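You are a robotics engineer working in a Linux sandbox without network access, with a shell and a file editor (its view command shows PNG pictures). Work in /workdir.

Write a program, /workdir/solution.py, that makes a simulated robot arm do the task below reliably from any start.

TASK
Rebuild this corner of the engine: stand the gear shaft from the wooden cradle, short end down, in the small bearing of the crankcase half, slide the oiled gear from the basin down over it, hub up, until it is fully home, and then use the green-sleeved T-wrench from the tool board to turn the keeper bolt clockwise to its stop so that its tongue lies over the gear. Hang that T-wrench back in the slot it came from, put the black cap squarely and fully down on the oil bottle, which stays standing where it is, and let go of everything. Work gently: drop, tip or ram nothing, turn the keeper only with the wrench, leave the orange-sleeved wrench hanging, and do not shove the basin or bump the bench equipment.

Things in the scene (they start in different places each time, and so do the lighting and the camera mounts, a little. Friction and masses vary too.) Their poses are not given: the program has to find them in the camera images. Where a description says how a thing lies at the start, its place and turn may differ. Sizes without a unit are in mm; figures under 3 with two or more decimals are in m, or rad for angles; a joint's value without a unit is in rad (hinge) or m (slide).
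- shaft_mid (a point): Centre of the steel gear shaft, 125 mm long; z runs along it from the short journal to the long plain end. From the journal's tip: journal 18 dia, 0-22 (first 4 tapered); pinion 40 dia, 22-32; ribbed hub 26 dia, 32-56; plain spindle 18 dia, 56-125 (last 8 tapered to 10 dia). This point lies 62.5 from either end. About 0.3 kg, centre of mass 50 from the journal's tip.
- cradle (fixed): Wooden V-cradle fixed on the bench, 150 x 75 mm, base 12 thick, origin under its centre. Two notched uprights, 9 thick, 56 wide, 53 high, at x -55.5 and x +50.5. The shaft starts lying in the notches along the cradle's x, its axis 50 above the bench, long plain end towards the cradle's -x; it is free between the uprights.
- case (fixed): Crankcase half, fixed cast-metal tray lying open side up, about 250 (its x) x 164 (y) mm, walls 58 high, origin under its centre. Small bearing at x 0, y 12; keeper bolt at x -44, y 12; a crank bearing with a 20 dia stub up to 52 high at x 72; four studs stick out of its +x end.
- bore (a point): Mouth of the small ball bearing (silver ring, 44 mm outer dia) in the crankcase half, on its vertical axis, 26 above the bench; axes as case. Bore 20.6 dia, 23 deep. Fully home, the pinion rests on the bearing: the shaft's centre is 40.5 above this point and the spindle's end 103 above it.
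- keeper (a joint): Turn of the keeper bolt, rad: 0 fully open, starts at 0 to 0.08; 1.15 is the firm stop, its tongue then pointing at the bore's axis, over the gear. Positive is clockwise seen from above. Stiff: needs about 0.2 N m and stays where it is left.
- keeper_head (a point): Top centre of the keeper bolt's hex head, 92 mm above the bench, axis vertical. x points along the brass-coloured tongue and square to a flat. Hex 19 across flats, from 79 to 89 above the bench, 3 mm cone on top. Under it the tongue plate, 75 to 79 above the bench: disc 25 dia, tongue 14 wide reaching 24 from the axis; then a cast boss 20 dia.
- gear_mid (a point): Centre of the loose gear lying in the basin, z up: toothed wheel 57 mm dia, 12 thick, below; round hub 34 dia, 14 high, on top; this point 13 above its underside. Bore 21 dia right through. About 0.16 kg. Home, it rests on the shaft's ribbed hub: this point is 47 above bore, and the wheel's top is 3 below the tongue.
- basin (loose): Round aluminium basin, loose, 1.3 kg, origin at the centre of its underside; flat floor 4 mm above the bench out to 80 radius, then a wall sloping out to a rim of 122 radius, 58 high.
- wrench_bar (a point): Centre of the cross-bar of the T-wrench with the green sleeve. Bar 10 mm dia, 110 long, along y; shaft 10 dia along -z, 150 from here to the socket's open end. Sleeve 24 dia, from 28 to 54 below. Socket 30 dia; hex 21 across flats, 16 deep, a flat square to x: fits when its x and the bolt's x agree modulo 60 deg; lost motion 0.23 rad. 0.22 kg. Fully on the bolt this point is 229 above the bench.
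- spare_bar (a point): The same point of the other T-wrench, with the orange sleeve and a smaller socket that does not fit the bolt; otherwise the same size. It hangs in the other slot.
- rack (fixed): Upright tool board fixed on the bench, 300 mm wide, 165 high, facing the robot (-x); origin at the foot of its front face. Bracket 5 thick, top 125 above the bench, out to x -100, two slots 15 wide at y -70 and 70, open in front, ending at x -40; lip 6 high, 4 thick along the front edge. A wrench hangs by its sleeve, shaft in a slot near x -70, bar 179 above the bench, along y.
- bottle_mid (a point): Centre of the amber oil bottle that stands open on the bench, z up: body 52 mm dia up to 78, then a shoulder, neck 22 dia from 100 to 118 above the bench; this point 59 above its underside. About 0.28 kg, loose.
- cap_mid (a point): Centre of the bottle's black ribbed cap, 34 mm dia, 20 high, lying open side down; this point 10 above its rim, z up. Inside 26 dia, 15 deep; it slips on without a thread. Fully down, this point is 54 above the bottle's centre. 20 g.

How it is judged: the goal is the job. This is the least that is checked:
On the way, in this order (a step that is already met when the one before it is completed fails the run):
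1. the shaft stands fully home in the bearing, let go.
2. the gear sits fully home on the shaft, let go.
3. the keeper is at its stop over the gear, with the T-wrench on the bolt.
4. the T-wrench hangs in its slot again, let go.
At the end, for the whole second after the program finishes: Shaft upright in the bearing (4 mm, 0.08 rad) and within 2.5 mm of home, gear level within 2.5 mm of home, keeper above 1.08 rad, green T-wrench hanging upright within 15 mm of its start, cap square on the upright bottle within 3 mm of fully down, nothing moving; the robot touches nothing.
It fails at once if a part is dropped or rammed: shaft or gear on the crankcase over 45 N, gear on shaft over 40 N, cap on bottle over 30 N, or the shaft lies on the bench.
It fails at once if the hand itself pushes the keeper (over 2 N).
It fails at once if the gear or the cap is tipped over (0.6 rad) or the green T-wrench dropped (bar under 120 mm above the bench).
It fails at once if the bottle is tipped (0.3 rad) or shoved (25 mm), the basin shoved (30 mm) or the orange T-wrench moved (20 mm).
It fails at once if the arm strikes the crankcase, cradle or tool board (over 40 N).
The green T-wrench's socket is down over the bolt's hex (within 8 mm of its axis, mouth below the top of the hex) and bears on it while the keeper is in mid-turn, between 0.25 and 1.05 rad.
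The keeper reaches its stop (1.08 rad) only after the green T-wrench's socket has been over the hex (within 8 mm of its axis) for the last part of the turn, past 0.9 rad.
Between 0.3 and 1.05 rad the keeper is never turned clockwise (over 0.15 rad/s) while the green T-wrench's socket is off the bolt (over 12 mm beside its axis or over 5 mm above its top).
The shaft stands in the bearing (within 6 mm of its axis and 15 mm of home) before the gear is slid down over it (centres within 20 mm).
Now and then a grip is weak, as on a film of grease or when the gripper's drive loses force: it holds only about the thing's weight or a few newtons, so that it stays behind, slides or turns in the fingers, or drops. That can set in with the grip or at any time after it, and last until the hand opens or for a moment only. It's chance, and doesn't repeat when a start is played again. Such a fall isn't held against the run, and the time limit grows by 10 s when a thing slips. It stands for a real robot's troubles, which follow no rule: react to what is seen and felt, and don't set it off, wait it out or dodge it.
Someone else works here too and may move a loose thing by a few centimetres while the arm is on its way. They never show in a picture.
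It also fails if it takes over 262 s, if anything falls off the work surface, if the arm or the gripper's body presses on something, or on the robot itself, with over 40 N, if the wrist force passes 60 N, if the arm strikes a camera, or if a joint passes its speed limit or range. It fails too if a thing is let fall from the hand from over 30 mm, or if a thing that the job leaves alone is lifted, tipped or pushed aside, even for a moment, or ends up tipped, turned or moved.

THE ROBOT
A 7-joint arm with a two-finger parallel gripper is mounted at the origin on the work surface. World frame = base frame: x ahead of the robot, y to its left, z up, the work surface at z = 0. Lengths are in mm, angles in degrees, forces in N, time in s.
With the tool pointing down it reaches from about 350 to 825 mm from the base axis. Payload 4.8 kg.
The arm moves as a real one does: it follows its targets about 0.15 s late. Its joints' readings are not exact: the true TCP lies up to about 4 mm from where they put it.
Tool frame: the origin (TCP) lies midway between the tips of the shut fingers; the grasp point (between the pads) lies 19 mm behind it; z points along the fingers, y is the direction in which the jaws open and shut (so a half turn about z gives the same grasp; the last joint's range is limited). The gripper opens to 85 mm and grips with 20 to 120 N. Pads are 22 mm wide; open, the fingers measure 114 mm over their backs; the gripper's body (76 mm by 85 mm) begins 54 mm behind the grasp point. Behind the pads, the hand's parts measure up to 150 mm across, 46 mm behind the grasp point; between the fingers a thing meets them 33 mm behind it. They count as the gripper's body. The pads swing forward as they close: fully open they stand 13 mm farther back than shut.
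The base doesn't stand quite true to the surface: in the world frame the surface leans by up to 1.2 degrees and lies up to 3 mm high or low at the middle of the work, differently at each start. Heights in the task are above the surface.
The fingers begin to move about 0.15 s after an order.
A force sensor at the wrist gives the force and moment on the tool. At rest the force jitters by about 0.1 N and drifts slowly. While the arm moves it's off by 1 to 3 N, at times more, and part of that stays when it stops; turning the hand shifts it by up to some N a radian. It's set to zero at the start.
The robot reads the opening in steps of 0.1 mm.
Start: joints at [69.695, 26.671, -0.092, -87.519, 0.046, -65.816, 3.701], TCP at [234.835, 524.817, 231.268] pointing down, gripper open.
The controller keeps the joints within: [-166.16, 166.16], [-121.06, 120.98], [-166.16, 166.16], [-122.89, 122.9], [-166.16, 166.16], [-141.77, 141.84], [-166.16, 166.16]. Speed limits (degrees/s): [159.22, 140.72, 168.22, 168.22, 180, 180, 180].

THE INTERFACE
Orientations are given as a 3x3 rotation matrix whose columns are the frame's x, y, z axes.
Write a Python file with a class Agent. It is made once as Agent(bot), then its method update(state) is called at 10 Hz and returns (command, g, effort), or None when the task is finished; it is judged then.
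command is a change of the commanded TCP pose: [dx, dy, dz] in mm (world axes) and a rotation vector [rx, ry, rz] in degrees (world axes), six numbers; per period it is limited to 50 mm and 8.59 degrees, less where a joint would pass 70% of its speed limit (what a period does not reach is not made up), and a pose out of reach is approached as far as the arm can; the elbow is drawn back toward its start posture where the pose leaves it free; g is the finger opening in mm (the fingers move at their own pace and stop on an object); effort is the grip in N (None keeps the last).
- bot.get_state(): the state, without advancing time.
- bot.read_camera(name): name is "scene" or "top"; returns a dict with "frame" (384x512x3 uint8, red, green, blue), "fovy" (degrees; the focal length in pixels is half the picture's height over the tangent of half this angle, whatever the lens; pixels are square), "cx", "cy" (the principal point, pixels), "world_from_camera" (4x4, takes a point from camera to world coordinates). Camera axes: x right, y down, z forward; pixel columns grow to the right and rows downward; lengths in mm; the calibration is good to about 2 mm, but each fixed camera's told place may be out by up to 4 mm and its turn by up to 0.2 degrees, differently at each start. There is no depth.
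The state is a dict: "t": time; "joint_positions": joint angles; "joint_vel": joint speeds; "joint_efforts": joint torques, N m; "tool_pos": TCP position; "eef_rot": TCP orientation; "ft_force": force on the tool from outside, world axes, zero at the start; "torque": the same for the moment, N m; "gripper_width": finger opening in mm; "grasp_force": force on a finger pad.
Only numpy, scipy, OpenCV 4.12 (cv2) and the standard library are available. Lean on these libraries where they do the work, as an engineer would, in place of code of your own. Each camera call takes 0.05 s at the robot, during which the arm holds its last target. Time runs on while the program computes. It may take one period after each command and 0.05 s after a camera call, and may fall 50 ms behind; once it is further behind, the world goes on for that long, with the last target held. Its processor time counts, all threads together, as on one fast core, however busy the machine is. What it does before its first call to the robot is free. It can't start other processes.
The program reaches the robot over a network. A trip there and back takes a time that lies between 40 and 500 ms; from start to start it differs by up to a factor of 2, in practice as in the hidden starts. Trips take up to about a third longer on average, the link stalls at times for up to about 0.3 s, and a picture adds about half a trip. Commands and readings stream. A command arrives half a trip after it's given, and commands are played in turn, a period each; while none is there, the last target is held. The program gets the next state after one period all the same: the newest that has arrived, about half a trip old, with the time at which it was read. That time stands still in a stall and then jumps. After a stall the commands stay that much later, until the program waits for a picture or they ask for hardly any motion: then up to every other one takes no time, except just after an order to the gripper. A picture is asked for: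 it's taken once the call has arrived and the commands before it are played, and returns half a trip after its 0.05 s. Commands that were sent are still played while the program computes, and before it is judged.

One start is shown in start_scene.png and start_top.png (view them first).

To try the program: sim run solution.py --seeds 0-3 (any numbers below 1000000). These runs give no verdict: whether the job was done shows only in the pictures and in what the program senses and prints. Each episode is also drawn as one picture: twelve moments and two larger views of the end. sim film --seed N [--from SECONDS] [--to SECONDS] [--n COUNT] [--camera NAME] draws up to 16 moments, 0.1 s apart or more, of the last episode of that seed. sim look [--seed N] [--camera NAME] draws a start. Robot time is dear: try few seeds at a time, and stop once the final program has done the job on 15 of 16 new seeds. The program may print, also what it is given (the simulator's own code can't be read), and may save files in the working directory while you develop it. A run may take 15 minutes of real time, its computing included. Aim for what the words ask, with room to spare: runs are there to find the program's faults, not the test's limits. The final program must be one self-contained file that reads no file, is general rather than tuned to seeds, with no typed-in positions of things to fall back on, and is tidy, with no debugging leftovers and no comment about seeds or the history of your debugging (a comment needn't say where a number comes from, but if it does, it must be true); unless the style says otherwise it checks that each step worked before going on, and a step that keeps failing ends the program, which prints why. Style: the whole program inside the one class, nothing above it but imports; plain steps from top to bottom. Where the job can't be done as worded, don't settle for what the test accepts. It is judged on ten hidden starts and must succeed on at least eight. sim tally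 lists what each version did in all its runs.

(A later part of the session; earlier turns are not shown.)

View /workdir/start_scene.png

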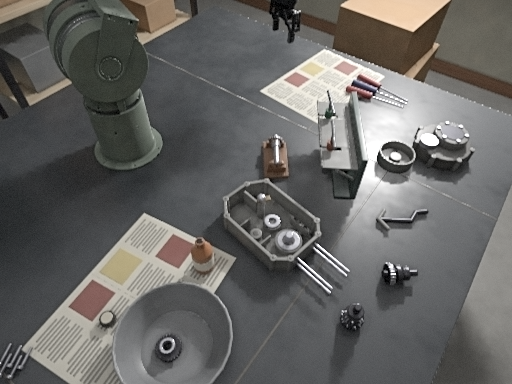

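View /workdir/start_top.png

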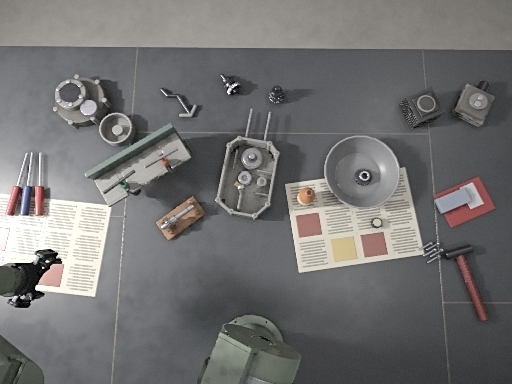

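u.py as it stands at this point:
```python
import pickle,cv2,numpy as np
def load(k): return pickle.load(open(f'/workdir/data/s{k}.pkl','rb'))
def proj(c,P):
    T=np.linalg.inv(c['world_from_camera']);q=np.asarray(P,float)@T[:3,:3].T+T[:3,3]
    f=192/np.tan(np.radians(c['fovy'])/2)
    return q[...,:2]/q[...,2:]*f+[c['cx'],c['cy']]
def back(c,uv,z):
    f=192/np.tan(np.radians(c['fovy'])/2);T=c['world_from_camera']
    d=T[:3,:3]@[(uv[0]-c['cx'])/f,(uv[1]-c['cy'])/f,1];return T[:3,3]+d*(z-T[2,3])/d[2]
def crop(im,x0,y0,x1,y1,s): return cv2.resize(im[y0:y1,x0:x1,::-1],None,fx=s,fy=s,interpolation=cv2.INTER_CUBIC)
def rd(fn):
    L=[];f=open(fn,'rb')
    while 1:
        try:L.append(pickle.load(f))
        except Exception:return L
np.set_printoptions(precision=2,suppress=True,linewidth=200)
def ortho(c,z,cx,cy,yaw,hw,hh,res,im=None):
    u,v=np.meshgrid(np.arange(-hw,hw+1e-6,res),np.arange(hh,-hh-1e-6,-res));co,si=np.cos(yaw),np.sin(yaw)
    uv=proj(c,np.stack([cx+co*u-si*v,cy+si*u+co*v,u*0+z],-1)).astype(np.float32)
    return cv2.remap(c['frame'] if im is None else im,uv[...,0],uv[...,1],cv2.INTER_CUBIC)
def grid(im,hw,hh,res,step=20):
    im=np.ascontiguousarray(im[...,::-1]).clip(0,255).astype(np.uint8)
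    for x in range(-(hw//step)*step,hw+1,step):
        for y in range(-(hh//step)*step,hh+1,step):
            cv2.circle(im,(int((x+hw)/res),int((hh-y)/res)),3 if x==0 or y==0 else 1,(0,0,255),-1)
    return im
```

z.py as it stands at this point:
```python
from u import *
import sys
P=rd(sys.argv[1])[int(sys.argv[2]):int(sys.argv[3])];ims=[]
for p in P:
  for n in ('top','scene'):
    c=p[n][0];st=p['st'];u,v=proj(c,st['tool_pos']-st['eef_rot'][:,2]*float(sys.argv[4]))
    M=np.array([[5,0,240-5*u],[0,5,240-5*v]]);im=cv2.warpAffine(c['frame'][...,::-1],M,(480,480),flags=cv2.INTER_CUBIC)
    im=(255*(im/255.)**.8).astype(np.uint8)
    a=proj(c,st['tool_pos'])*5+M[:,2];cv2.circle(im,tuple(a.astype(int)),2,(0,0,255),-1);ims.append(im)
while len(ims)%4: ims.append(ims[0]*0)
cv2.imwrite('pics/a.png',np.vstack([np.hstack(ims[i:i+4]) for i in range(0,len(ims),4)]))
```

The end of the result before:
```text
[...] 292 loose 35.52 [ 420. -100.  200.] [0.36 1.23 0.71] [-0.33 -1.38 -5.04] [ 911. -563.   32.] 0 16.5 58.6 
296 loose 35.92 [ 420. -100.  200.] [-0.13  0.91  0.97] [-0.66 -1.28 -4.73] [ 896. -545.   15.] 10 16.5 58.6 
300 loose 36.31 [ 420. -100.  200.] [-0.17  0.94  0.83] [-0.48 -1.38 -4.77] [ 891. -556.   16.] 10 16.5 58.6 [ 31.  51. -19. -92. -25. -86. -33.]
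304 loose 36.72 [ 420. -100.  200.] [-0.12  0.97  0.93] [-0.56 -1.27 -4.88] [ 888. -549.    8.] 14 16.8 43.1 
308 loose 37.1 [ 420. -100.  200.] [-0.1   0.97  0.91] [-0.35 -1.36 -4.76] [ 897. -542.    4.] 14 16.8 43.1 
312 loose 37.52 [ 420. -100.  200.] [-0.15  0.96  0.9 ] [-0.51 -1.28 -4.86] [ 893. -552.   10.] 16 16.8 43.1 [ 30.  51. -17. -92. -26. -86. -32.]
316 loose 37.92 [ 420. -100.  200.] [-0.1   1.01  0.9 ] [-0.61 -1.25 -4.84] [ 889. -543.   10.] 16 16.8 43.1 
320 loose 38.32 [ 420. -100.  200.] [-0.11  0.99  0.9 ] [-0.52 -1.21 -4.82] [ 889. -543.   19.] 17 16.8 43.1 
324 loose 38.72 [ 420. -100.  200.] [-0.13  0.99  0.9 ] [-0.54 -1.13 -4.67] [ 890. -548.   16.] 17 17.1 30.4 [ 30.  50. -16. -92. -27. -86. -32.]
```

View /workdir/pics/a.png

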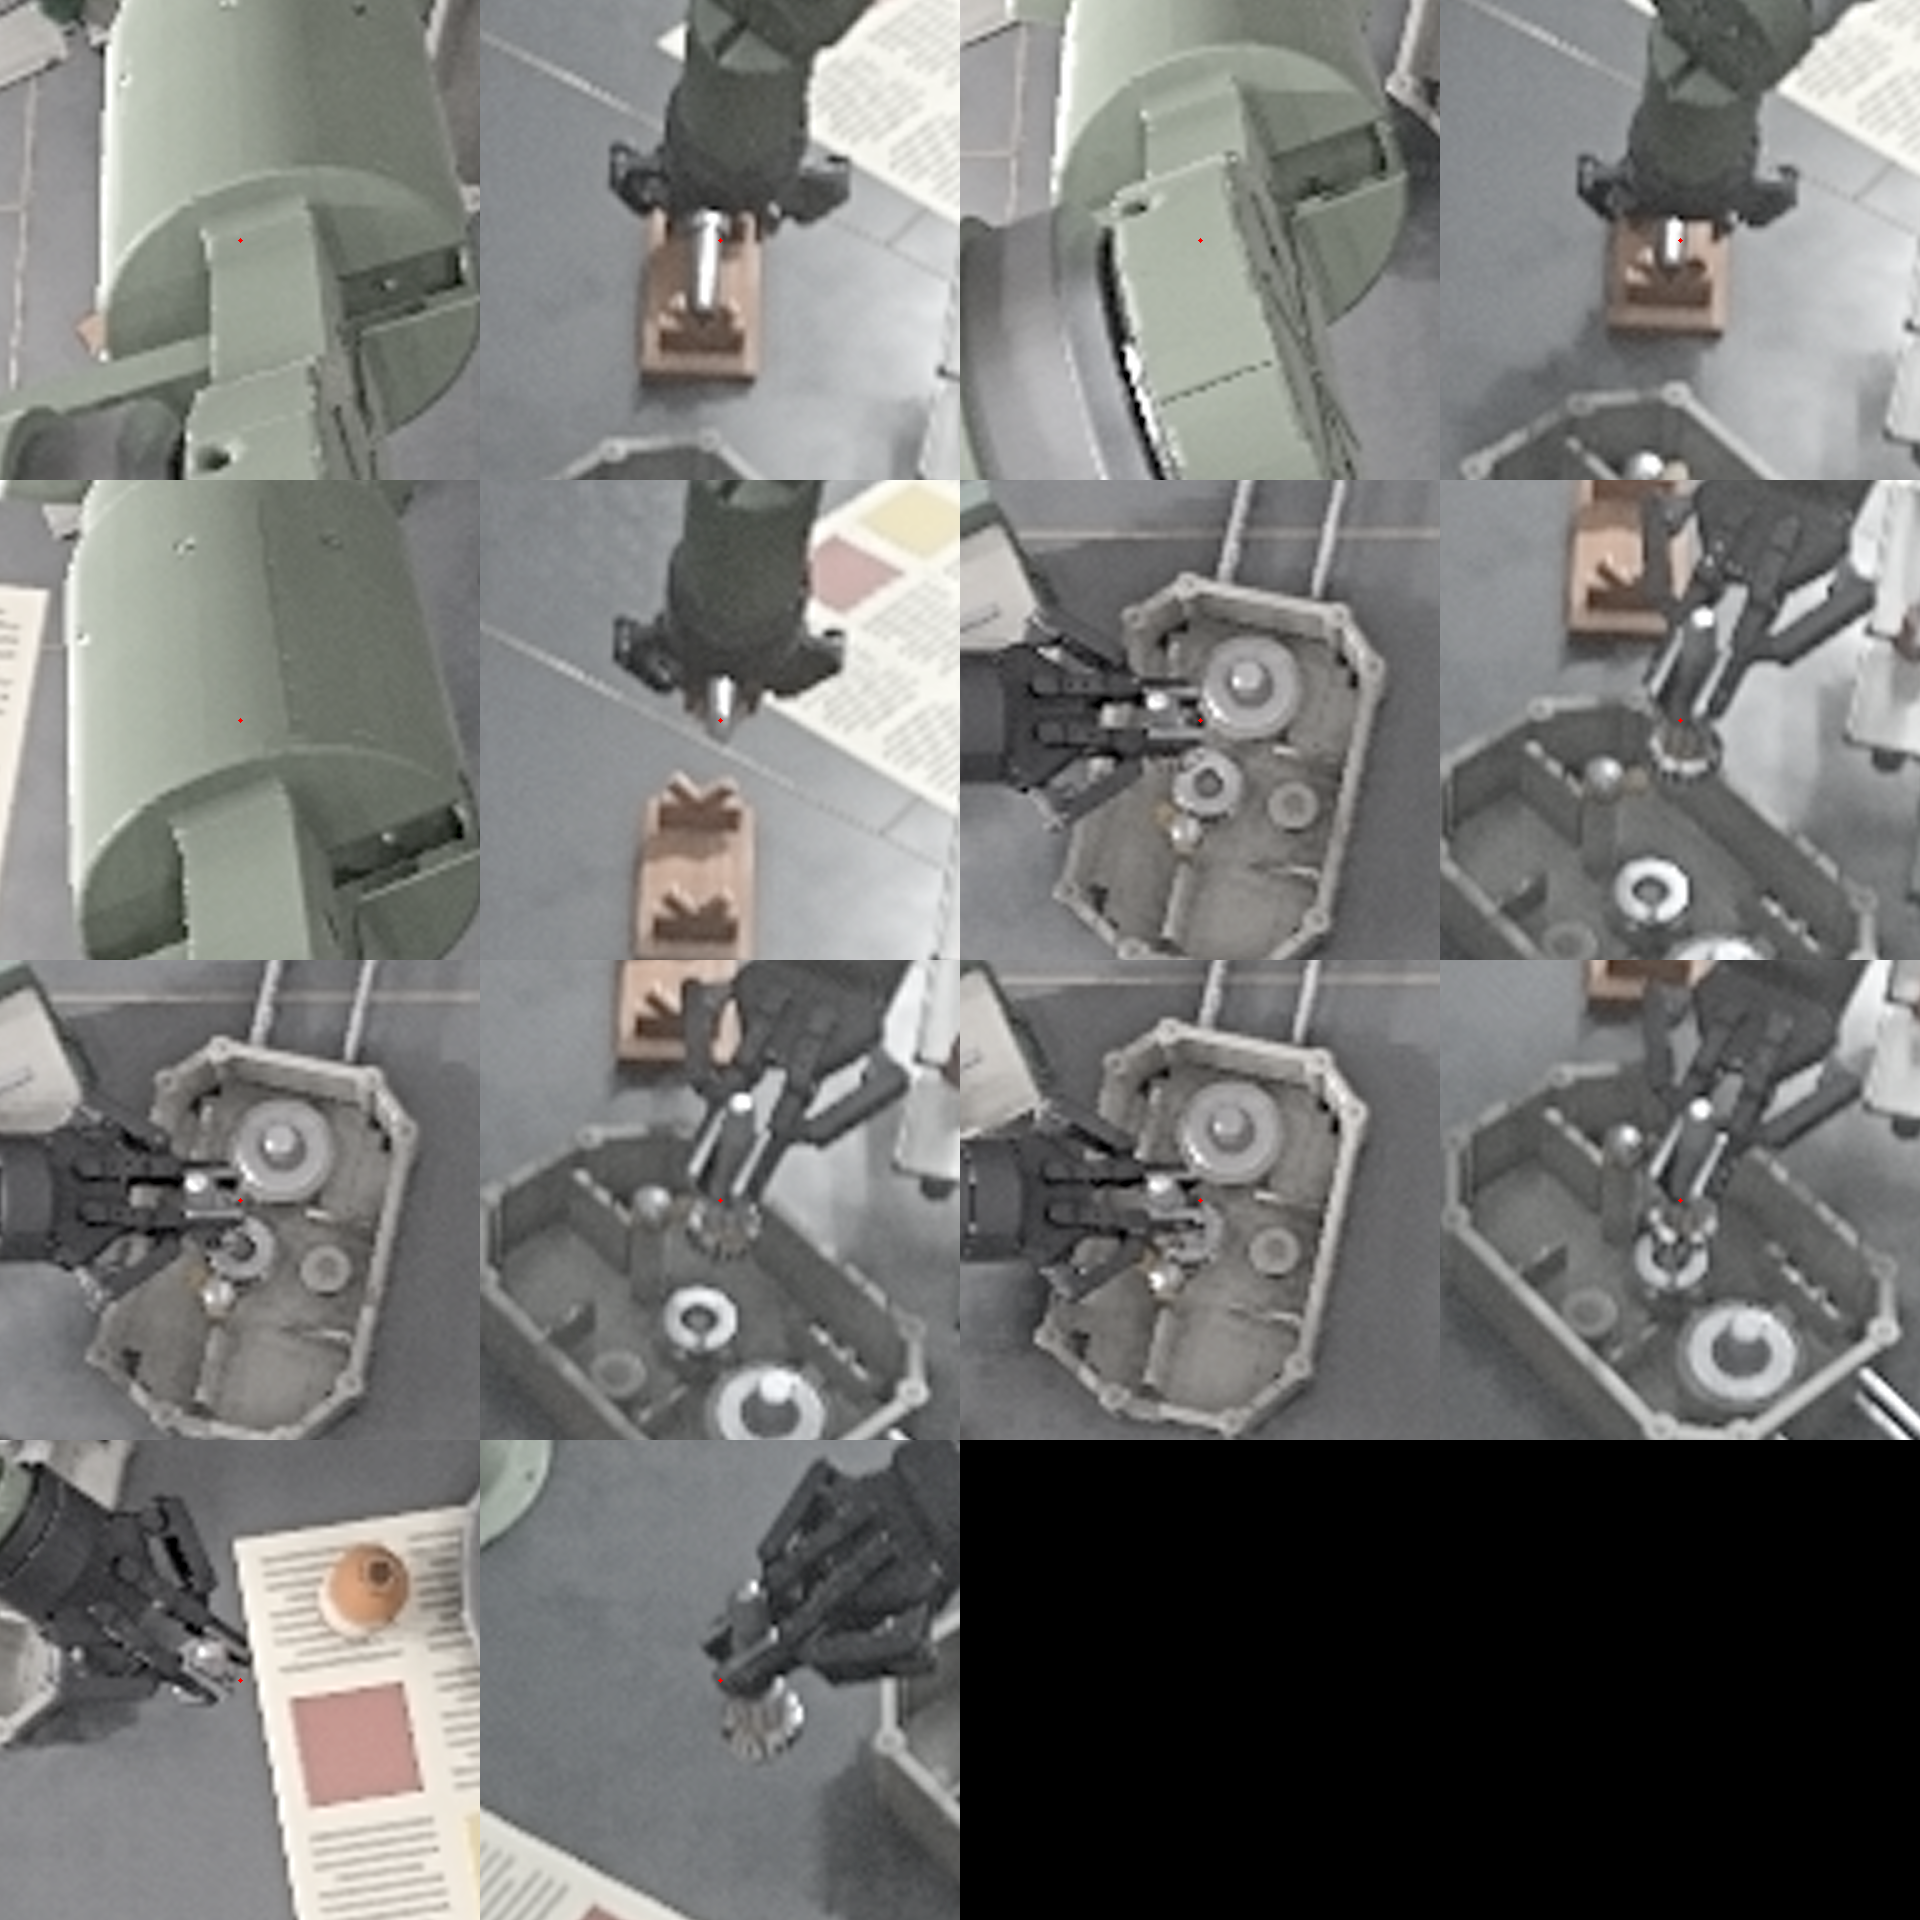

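```bash
cd /workdir; (echo "NAME='e3'"; cat base.txt; cat <<'E'
    def run(s):
        yield from s.pic(0)
        C=s.bot.read_camera('scene')['world_from_camera'][:3,3]
        yield from s.move([520,100,350],down(0))
        p=np.array([640,-250,450.]);v=(p-C)/np.linalg.norm(p-C);z=np.array([0,0,-1.]);z-=v*(v@z);z/=np.linalg.norm(z)
        R=Ro.from_matrix(np.c_[-v,np.cross(z,-v),z]);p=p+50*z
        yield from s.move(p,R)
        for g in (85,45,17,0):
            s.g=g;yield from s.pic(12)
        s.g=45
        yield from s.move(p,R*E('z',-45));yield from s.pic()
        yield from s.move(p,R*E('z',-90));yield from s.pic()
        s.g=17;yield from s.pic()
        s.tag='cal'
        for p,R,g in [([450,-330,170],down(-30),50),([450,-330,170],down(50),33),([620,-250,170],down(-50),48),([640,-50,240],down(30),9),([500,0,180],down(0),33),
            ([500,0,180],down(-50),33),([420,-120,130],down(-50),40),([420,-120,130],down(-10,35),40),([400,-160,150],down(70,-55),17),([520,30,140],down(100,-55),17),([400,200,250],down(110,30,-20),40),([420,150,130],down(30),40),([520,330,250],down(20),40),([330,480,200],down(30),85),([400,330,230],down(125,-30),40)]:
            s.g=g;yield from s.move(p,R);yield from s.pic()
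E
) > e3.py; sim run e3.py --seeds 0
cat > z2.py <<'E'
from u import *
P=rd('data/e3.pics');ims=[]
for p in P[1:8]:
    c=p['scene'][0];st=p['st'];R=st['eef_rot'];v=st['tool_pos']-c['world_from_camera'][:3,3];v/=np.linalg.norm(v)
    e=np.cross(R[:,2],-v);e/=np.linalg.norm(e)
    a,b=np.meshgrid(np.arange(-85,85,.35),np.arange(-190,20,.35));uv=proj(c,st['tool_pos']+a[...,None]*e+b[...,None]*R[:,2]).astype(np.float32)
    im=cv2.remap(c['frame'],uv[...,0],uv[...,1],cv2.INTER_CUBIC)[...,::-1];im=(255*(im/255.)**.65).astype(np.uint8).copy()
    for x in range(-80,81,10):
        for y in range(-180,11,10): cv2.circle(im,(int((x+85)/.35),int((y+190)/.35)),2 if x%50==0 and y%50==0 else 1,(0,0,255),-1)
    ims.append(im);print(st['gripper_width'])
ims.append(ims[0]*0)
cv2.imwrite('pics/b.png',np.vstack([np.hstack(ims[:4]),np.hstack(ims[4:])]))
E
python3 z2.py
```

View /workdir/pics/b.png

```text
seed 0: ran (71.25 s)
  peaks (forces smoothed over 0.04 s; joint_speed as a share of its limit): {'wrist_N': 1.37, 'joint_speed': 0.69}
seed 0 drawn, picture: /workdir/pics/film_20_0.png
1 run
85.04999999999998
45.0
16.95
0.0
45.0
45.0
16.95
```

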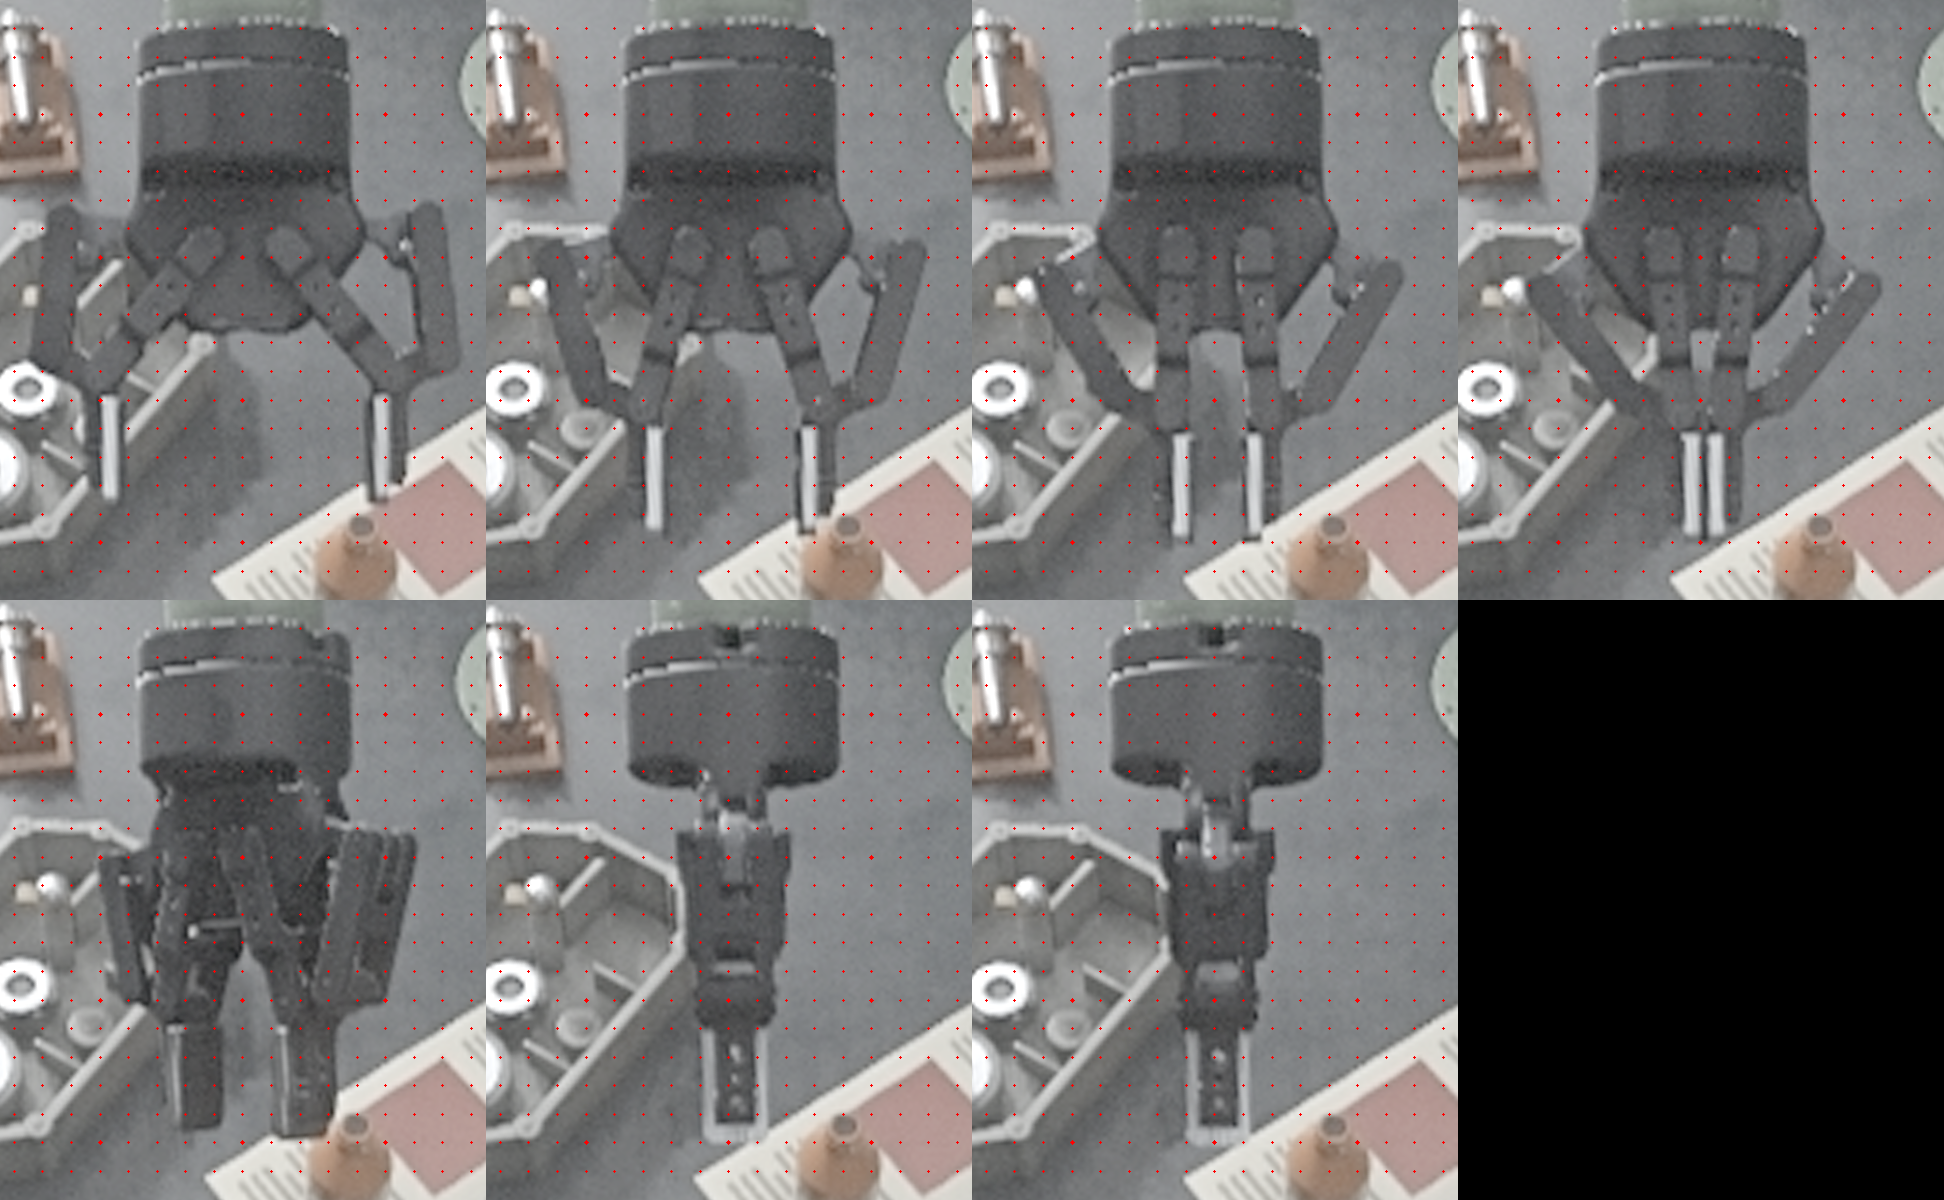

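```bash
cd /workdir; cat > vis.py <<'E'
import cv2
import numpy as np
from scipy.optimize import approx_fprime
from scipy.spatial.transform import Rotation


class Vis:
    AXES = np.array([[0, 0, 1], [0, 1, 0], [0, 0, 1], [0, -1, 0], [0, 0, 1], [0, -1, 0], [0, 0, 1.0]])
    LINKS = np.array([[0, 0, 347.08], [0, 109.6, 0], [0, 0, 463.42], [0, -83.28, 0],
                      [0, 0, 401.18], [0, -63.8, 0], [0, 0, 365.59]])
    ZOOM = 4
    HP = dict(body=37.5,bz=-131.,bz2=-124.,palm=15.,pw=42.,pz=-73.,spring=19.5,sr=6.,drv=7.,dr=6.,cpl=15.,cr=6.,fol=13.5,fr=6.,ky=18.,kz=-6.5,dl=31.7,da=-6.8,back=7.,bt=7.,tip=44.3,btip=39.,pad=.5,dz=0.)

    @staticmethod
    def pose(xyz=(0, 0, 0), axes="z", angles=0):
        T = np.eye(4)
        T[:3, :3] = Rotation.from_euler(axes, angles, degrees=True).as_matrix()
        T[:3, 3] = xyz
        return T

    @staticmethod
    def at(T, points):
        return np.asarray(points, float) @ T[:3, :3].T + T[:3, 3]

    @staticmethod
    def disc(radius, z, x=0, y=0, n=24):
        a = np.linspace(0, 2 * np.pi, n, endpoint=False)
        return np.c_[x + radius * np.cos(a), y + radius * np.sin(a), np.full(n, z)]

    @staticmethod
    def box(xs, ys, zs):
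        return np.array([[x, y, z] for x in xs for y in ys for z in zs], float)

    def flange(self, joints):
        T = np.eye(4)
        for axis, link, turn in zip(self.AXES, self.LINKS, np.radians(joints)):
            T[:3, :3] = T[:3, :3] @ cv2.Rodrigues(axis * turn)[0]
            T[:3, 3] += T[:3, :3] @ link
        return T @ np.diag([-1, -1, 1, 1])

    def project(self, view, points):
        p = self.at(np.linalg.inv(view["T"]), points)
        return p[..., :2] / p[..., 2:] * view["f"] + view["c"]

    def hand_model(self, width):
        h=self.HP
        def link(half, *circles):
            ring = np.vstack([self.disc(r, 0, y, z, 12)[:, :2] for (y, z), r in circles])
            return np.vstack([np.c_[np.full(len(ring), x), ring] for x in (-half, half)])
        swing = np.arcsin((width / 2 - 5.6) / 57.5)
        root = np.array([13.2, -101.7])
        knee = root + 57.5 * np.array([np.sin(swing), np.cos(swing)])
        heel = knee + [h['ky'], h['kz']]
        crank = np.radians(40.1+h['da']) - swing
        pivot = np.array([30.6, -107.7])
        elbow = pivot + h['dl'] * np.array([np.cos(crank), np.sin(crank)])
        y, z = knee
        finger = [(link(h['spring'], (root, h['sr']), (0.35 * root + 0.65 * knee, h['sr'])), 0),
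                  (link(h['fol'], (root, h['sr']), (knee, h['sr'])), 0),
                  (link(h['drv'], (pivot, h['dr']), (elbow, h['dr'])), 0),
                  (link(h['cpl'], (elbow, h['cr']), (heel, h['cr'])), 0),
                  (link(h['fol'], (heel, h['fr']), (knee, h['fr']), (knee + [1, 5], h['fr'])), 0),
                  (self.box((-h['back'], h['back']), (y, y + h['bt']), (z, z + h['btip'])), 0)]
        pad = [(self.box((-11, 11), (y - 7.6, y), (z + 7, z + h['tip'])), 0)]
        body = [(np.vstack([self.disc(h['body'], -179), self.disc(h['body'], h['bz']), self.disc(30, h['bz2'])]), 0),
                (np.vstack([self.disc(28, -179), self.disc(28, -260)]), 0),
                (link(h['palm'], ((30, -125), 6), ((-30, -125), 6), (pivot, h['pw']-30.6), (pivot * [-1, 1], h['pw']-30.6), ((15, h['pz']-6), 6), ((-15, h['pz']-6), 6)), 0)]
        return [(p * [1, side, 1]+[0,0,h['dz']], 0) for p, _ in pad + finger for side in (1, -1)] + body

    @staticmethod
    def edges(image, blur):
        image = cv2.GaussianBlur(image, (0, 0), blur)
        return np.dstack([cv2.Sobel(image, cv2.CV_32F, 1, 0), cv2.Sobel(image, cv2.CV_32F, 0, 1)]) / 8

    def paint(self, view, shapes, corner, size, zoom, ground):
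        canvas = np.full(size[::-1], ground, np.float32)
        for points, shade in shapes:
            hull = cv2.convexHull(np.int32(np.round((self.project(view, points) - corner) * zoom * 16)))
            cv2.fillConvexPoly(canvas, hull, float(shade), cv2.LINE_8, 4)
        return canvas

    def match(self, view, shapes, reach, ground=0, image=None, signed=True, zoom=4, window=None, soft=10):
        uv = self.project(view, np.vstack([p for p, _ in shapes]) if window is None else window)
        corner = uv.min(0) - 3
        size = np.int32((uv.max(0) + 3 - corner) * zoom)
        model = self.edges(self.paint(view, shapes, corner, size, zoom, ground), 0.5 * zoom)
        pad = int(reach * zoom)
        warp = np.c_[np.eye(2) / zoom, corner - pad / zoom]
        crop = cv2.warpAffine(view["grey"] if image is None else image, warp, tuple(size + 2 * pad), flags=cv2.INTER_CUBIC | cv2.WARP_INVERSE_MAP, borderMode=cv2.BORDER_REPLICATE)
        seen = self.edges(crop, 0.3 * zoom) * zoom
        seen /= np.sqrt((seen ** 2).sum(2, keepdims=True) + soft ** 2)
        weight = np.linalg.norm(model, axis=2, keepdims=True)
        if not signed:
            double = lambda g: np.dstack([g[..., 0] ** 2 - g[..., 1] ** 2, 2 * g[..., 0] * g[..., 1]])
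            seen, model = double(seen), double(model) / (weight + 1e-6)
        scores = cv2.matchTemplate(seen, model, cv2.TM_CCORR) / (weight.sum() + 1e-6)
        _, score, _, (i, j) = cv2.minMaxLoc(scores)
        shift = np.array([i, j], float)
        if 0 < min(i, j) and max(i, j) < 2 * pad:
            for k, (a, b, c) in enumerate((scores[j, i - 1:i + 2], scores[j - 1:j + 2, i])):
                shift[k] += 0.5 * (a - c) / (a - 2 * b + c - 1e-9)
        self.dbg=(crop,self.paint(view, shapes, corner-pad/zoom-(shift-pad)/zoom, size+2*pad, zoom, ground))
        return (shift - pad) / zoom, score

def mkview(c):
    f=c['frame'].astype(np.float32)
    return dict(T=c['world_from_camera'],f=192/np.tan(np.radians(c['fovy'])/2),c=np.array([c['cx'],c['cy']]),rgb=f,grey=f.mean(2))
def overlay(dbg,sz=320):
    a,m=dbg;im=cv2.cvtColor((255*(a.clip(0,255)/255)**.75).astype(np.uint8),cv2.COLOR_GRAY2BGR)
    e=(m!=np.roll(m,1,0))|(m!=np.roll(m,1,1));e[0]=e[:,0]=0;im[e]=(0,0,255)
    k=sz/max(im.shape[:2]);im=cv2.resize(im,None,fx=k,fy=k,interpolation=cv2.INTER_AREA if k<1 else cv2.INTER_LINEAR);o=np.zeros((sz,sz,3),np.uint8);o[:im.shape[0],:im.shape[1]]=im[:sz,:sz];return o
def sheet(ims,fn,n=6):
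    ims=list(ims)
    while len(ims)%n: ims.append(ims[0]*0)
    cv2.imwrite(fn,np.vstack([np.hstack(ims[i:i+n]) for i in range(0,len(ims),n)]))
E
cat > t1.py <<'E'
from u import *
from vis import *
import time
V=Vis();P=rd('data/e3.pics');ims=[]
for i,p in enumerate(P):
  for n in ('top','scene'):
    if n=='top' and i not in (0,16,17,21,22,15): continue
    v=mkview(p[n][0]);st=p['st'];H=V.flange(st['joint_positions']);m=[(V.at(H,a),b) for a,b in V.hand_model(st['gripper_width'])]
    t=time.time();s,sc=V.match(v,m,6,ground=1,window=np.vstack([a for a,b in m[:-3]]+[V.at(H,V.disc(38,-160))]));print(i,n,s,round(sc,2),round(time.time()-t,3));ims.append(overlay(V.dbg))
sheet(ims,'pics/a.png')
E
python3 t1.py
```

View /workdir/pics/a.png

```text
0 top [-2.57 -1.26] 0.48 0.036
0 scene [-0.93 -2.68] 0.39 0.023
1 scene [-0.6  -0.15] 0.51 0.065
2 scene [-0.51 -0.31] 0.53 0.063
3 scene [-0.51 -0.1 ] 0.49 0.063
4 scene [-0.43  0.05] 0.52 0.063
5 scene [-1.05 -5.18] 0.42 0.054
6 scene [ 0.05 -2.3 ] 0.25 0.041
7 scene [ 1.32 -3.46] 0.27 0.045
8 scene [-0.77 -3.45] 0.48 0.035
9 scene [-1.4  -2.34] 0.51 0.027
10 scene [-0.04 -3.51] 0.41 0.032
11 scene [ 0.15 -1.6 ] 0.52 0.026
12 scene [ 0.65 -0.83] 0.41 0.025
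13 scene [ 0.67 -3.35] 0.55 0.026
14 scene [-0.83 -3.56] 0.41 0.024
15 top [-2.49 -1.08] 0.22 0.017
15 scene [-0.  -2.1] 0.55 0.026
16 top [-1.34 -0.73] 0.51 0.021
16 scene [ 0.67 -2.85] 0.5 0.026
17 top [-1.37 -0.75] 0.31 0.023
17 scene [-1.11 -1.85] 0.42 0.028
18 scene [-0.69 -3.6 ] 0.59 0.026
19 scene [-0.18 -2.41] 0.62 0.023
20 scene [-0.01 -2.22] 0.54 0.027
21 top [-1.99 -1.77] 0.45 0.022
21 scene [-0.28 -2.51] 0.52 0.014
22 top [-1.57 -0.58] 0.62 0.019
22 scene [-0.63 -1.67] 0.73 0.018
```

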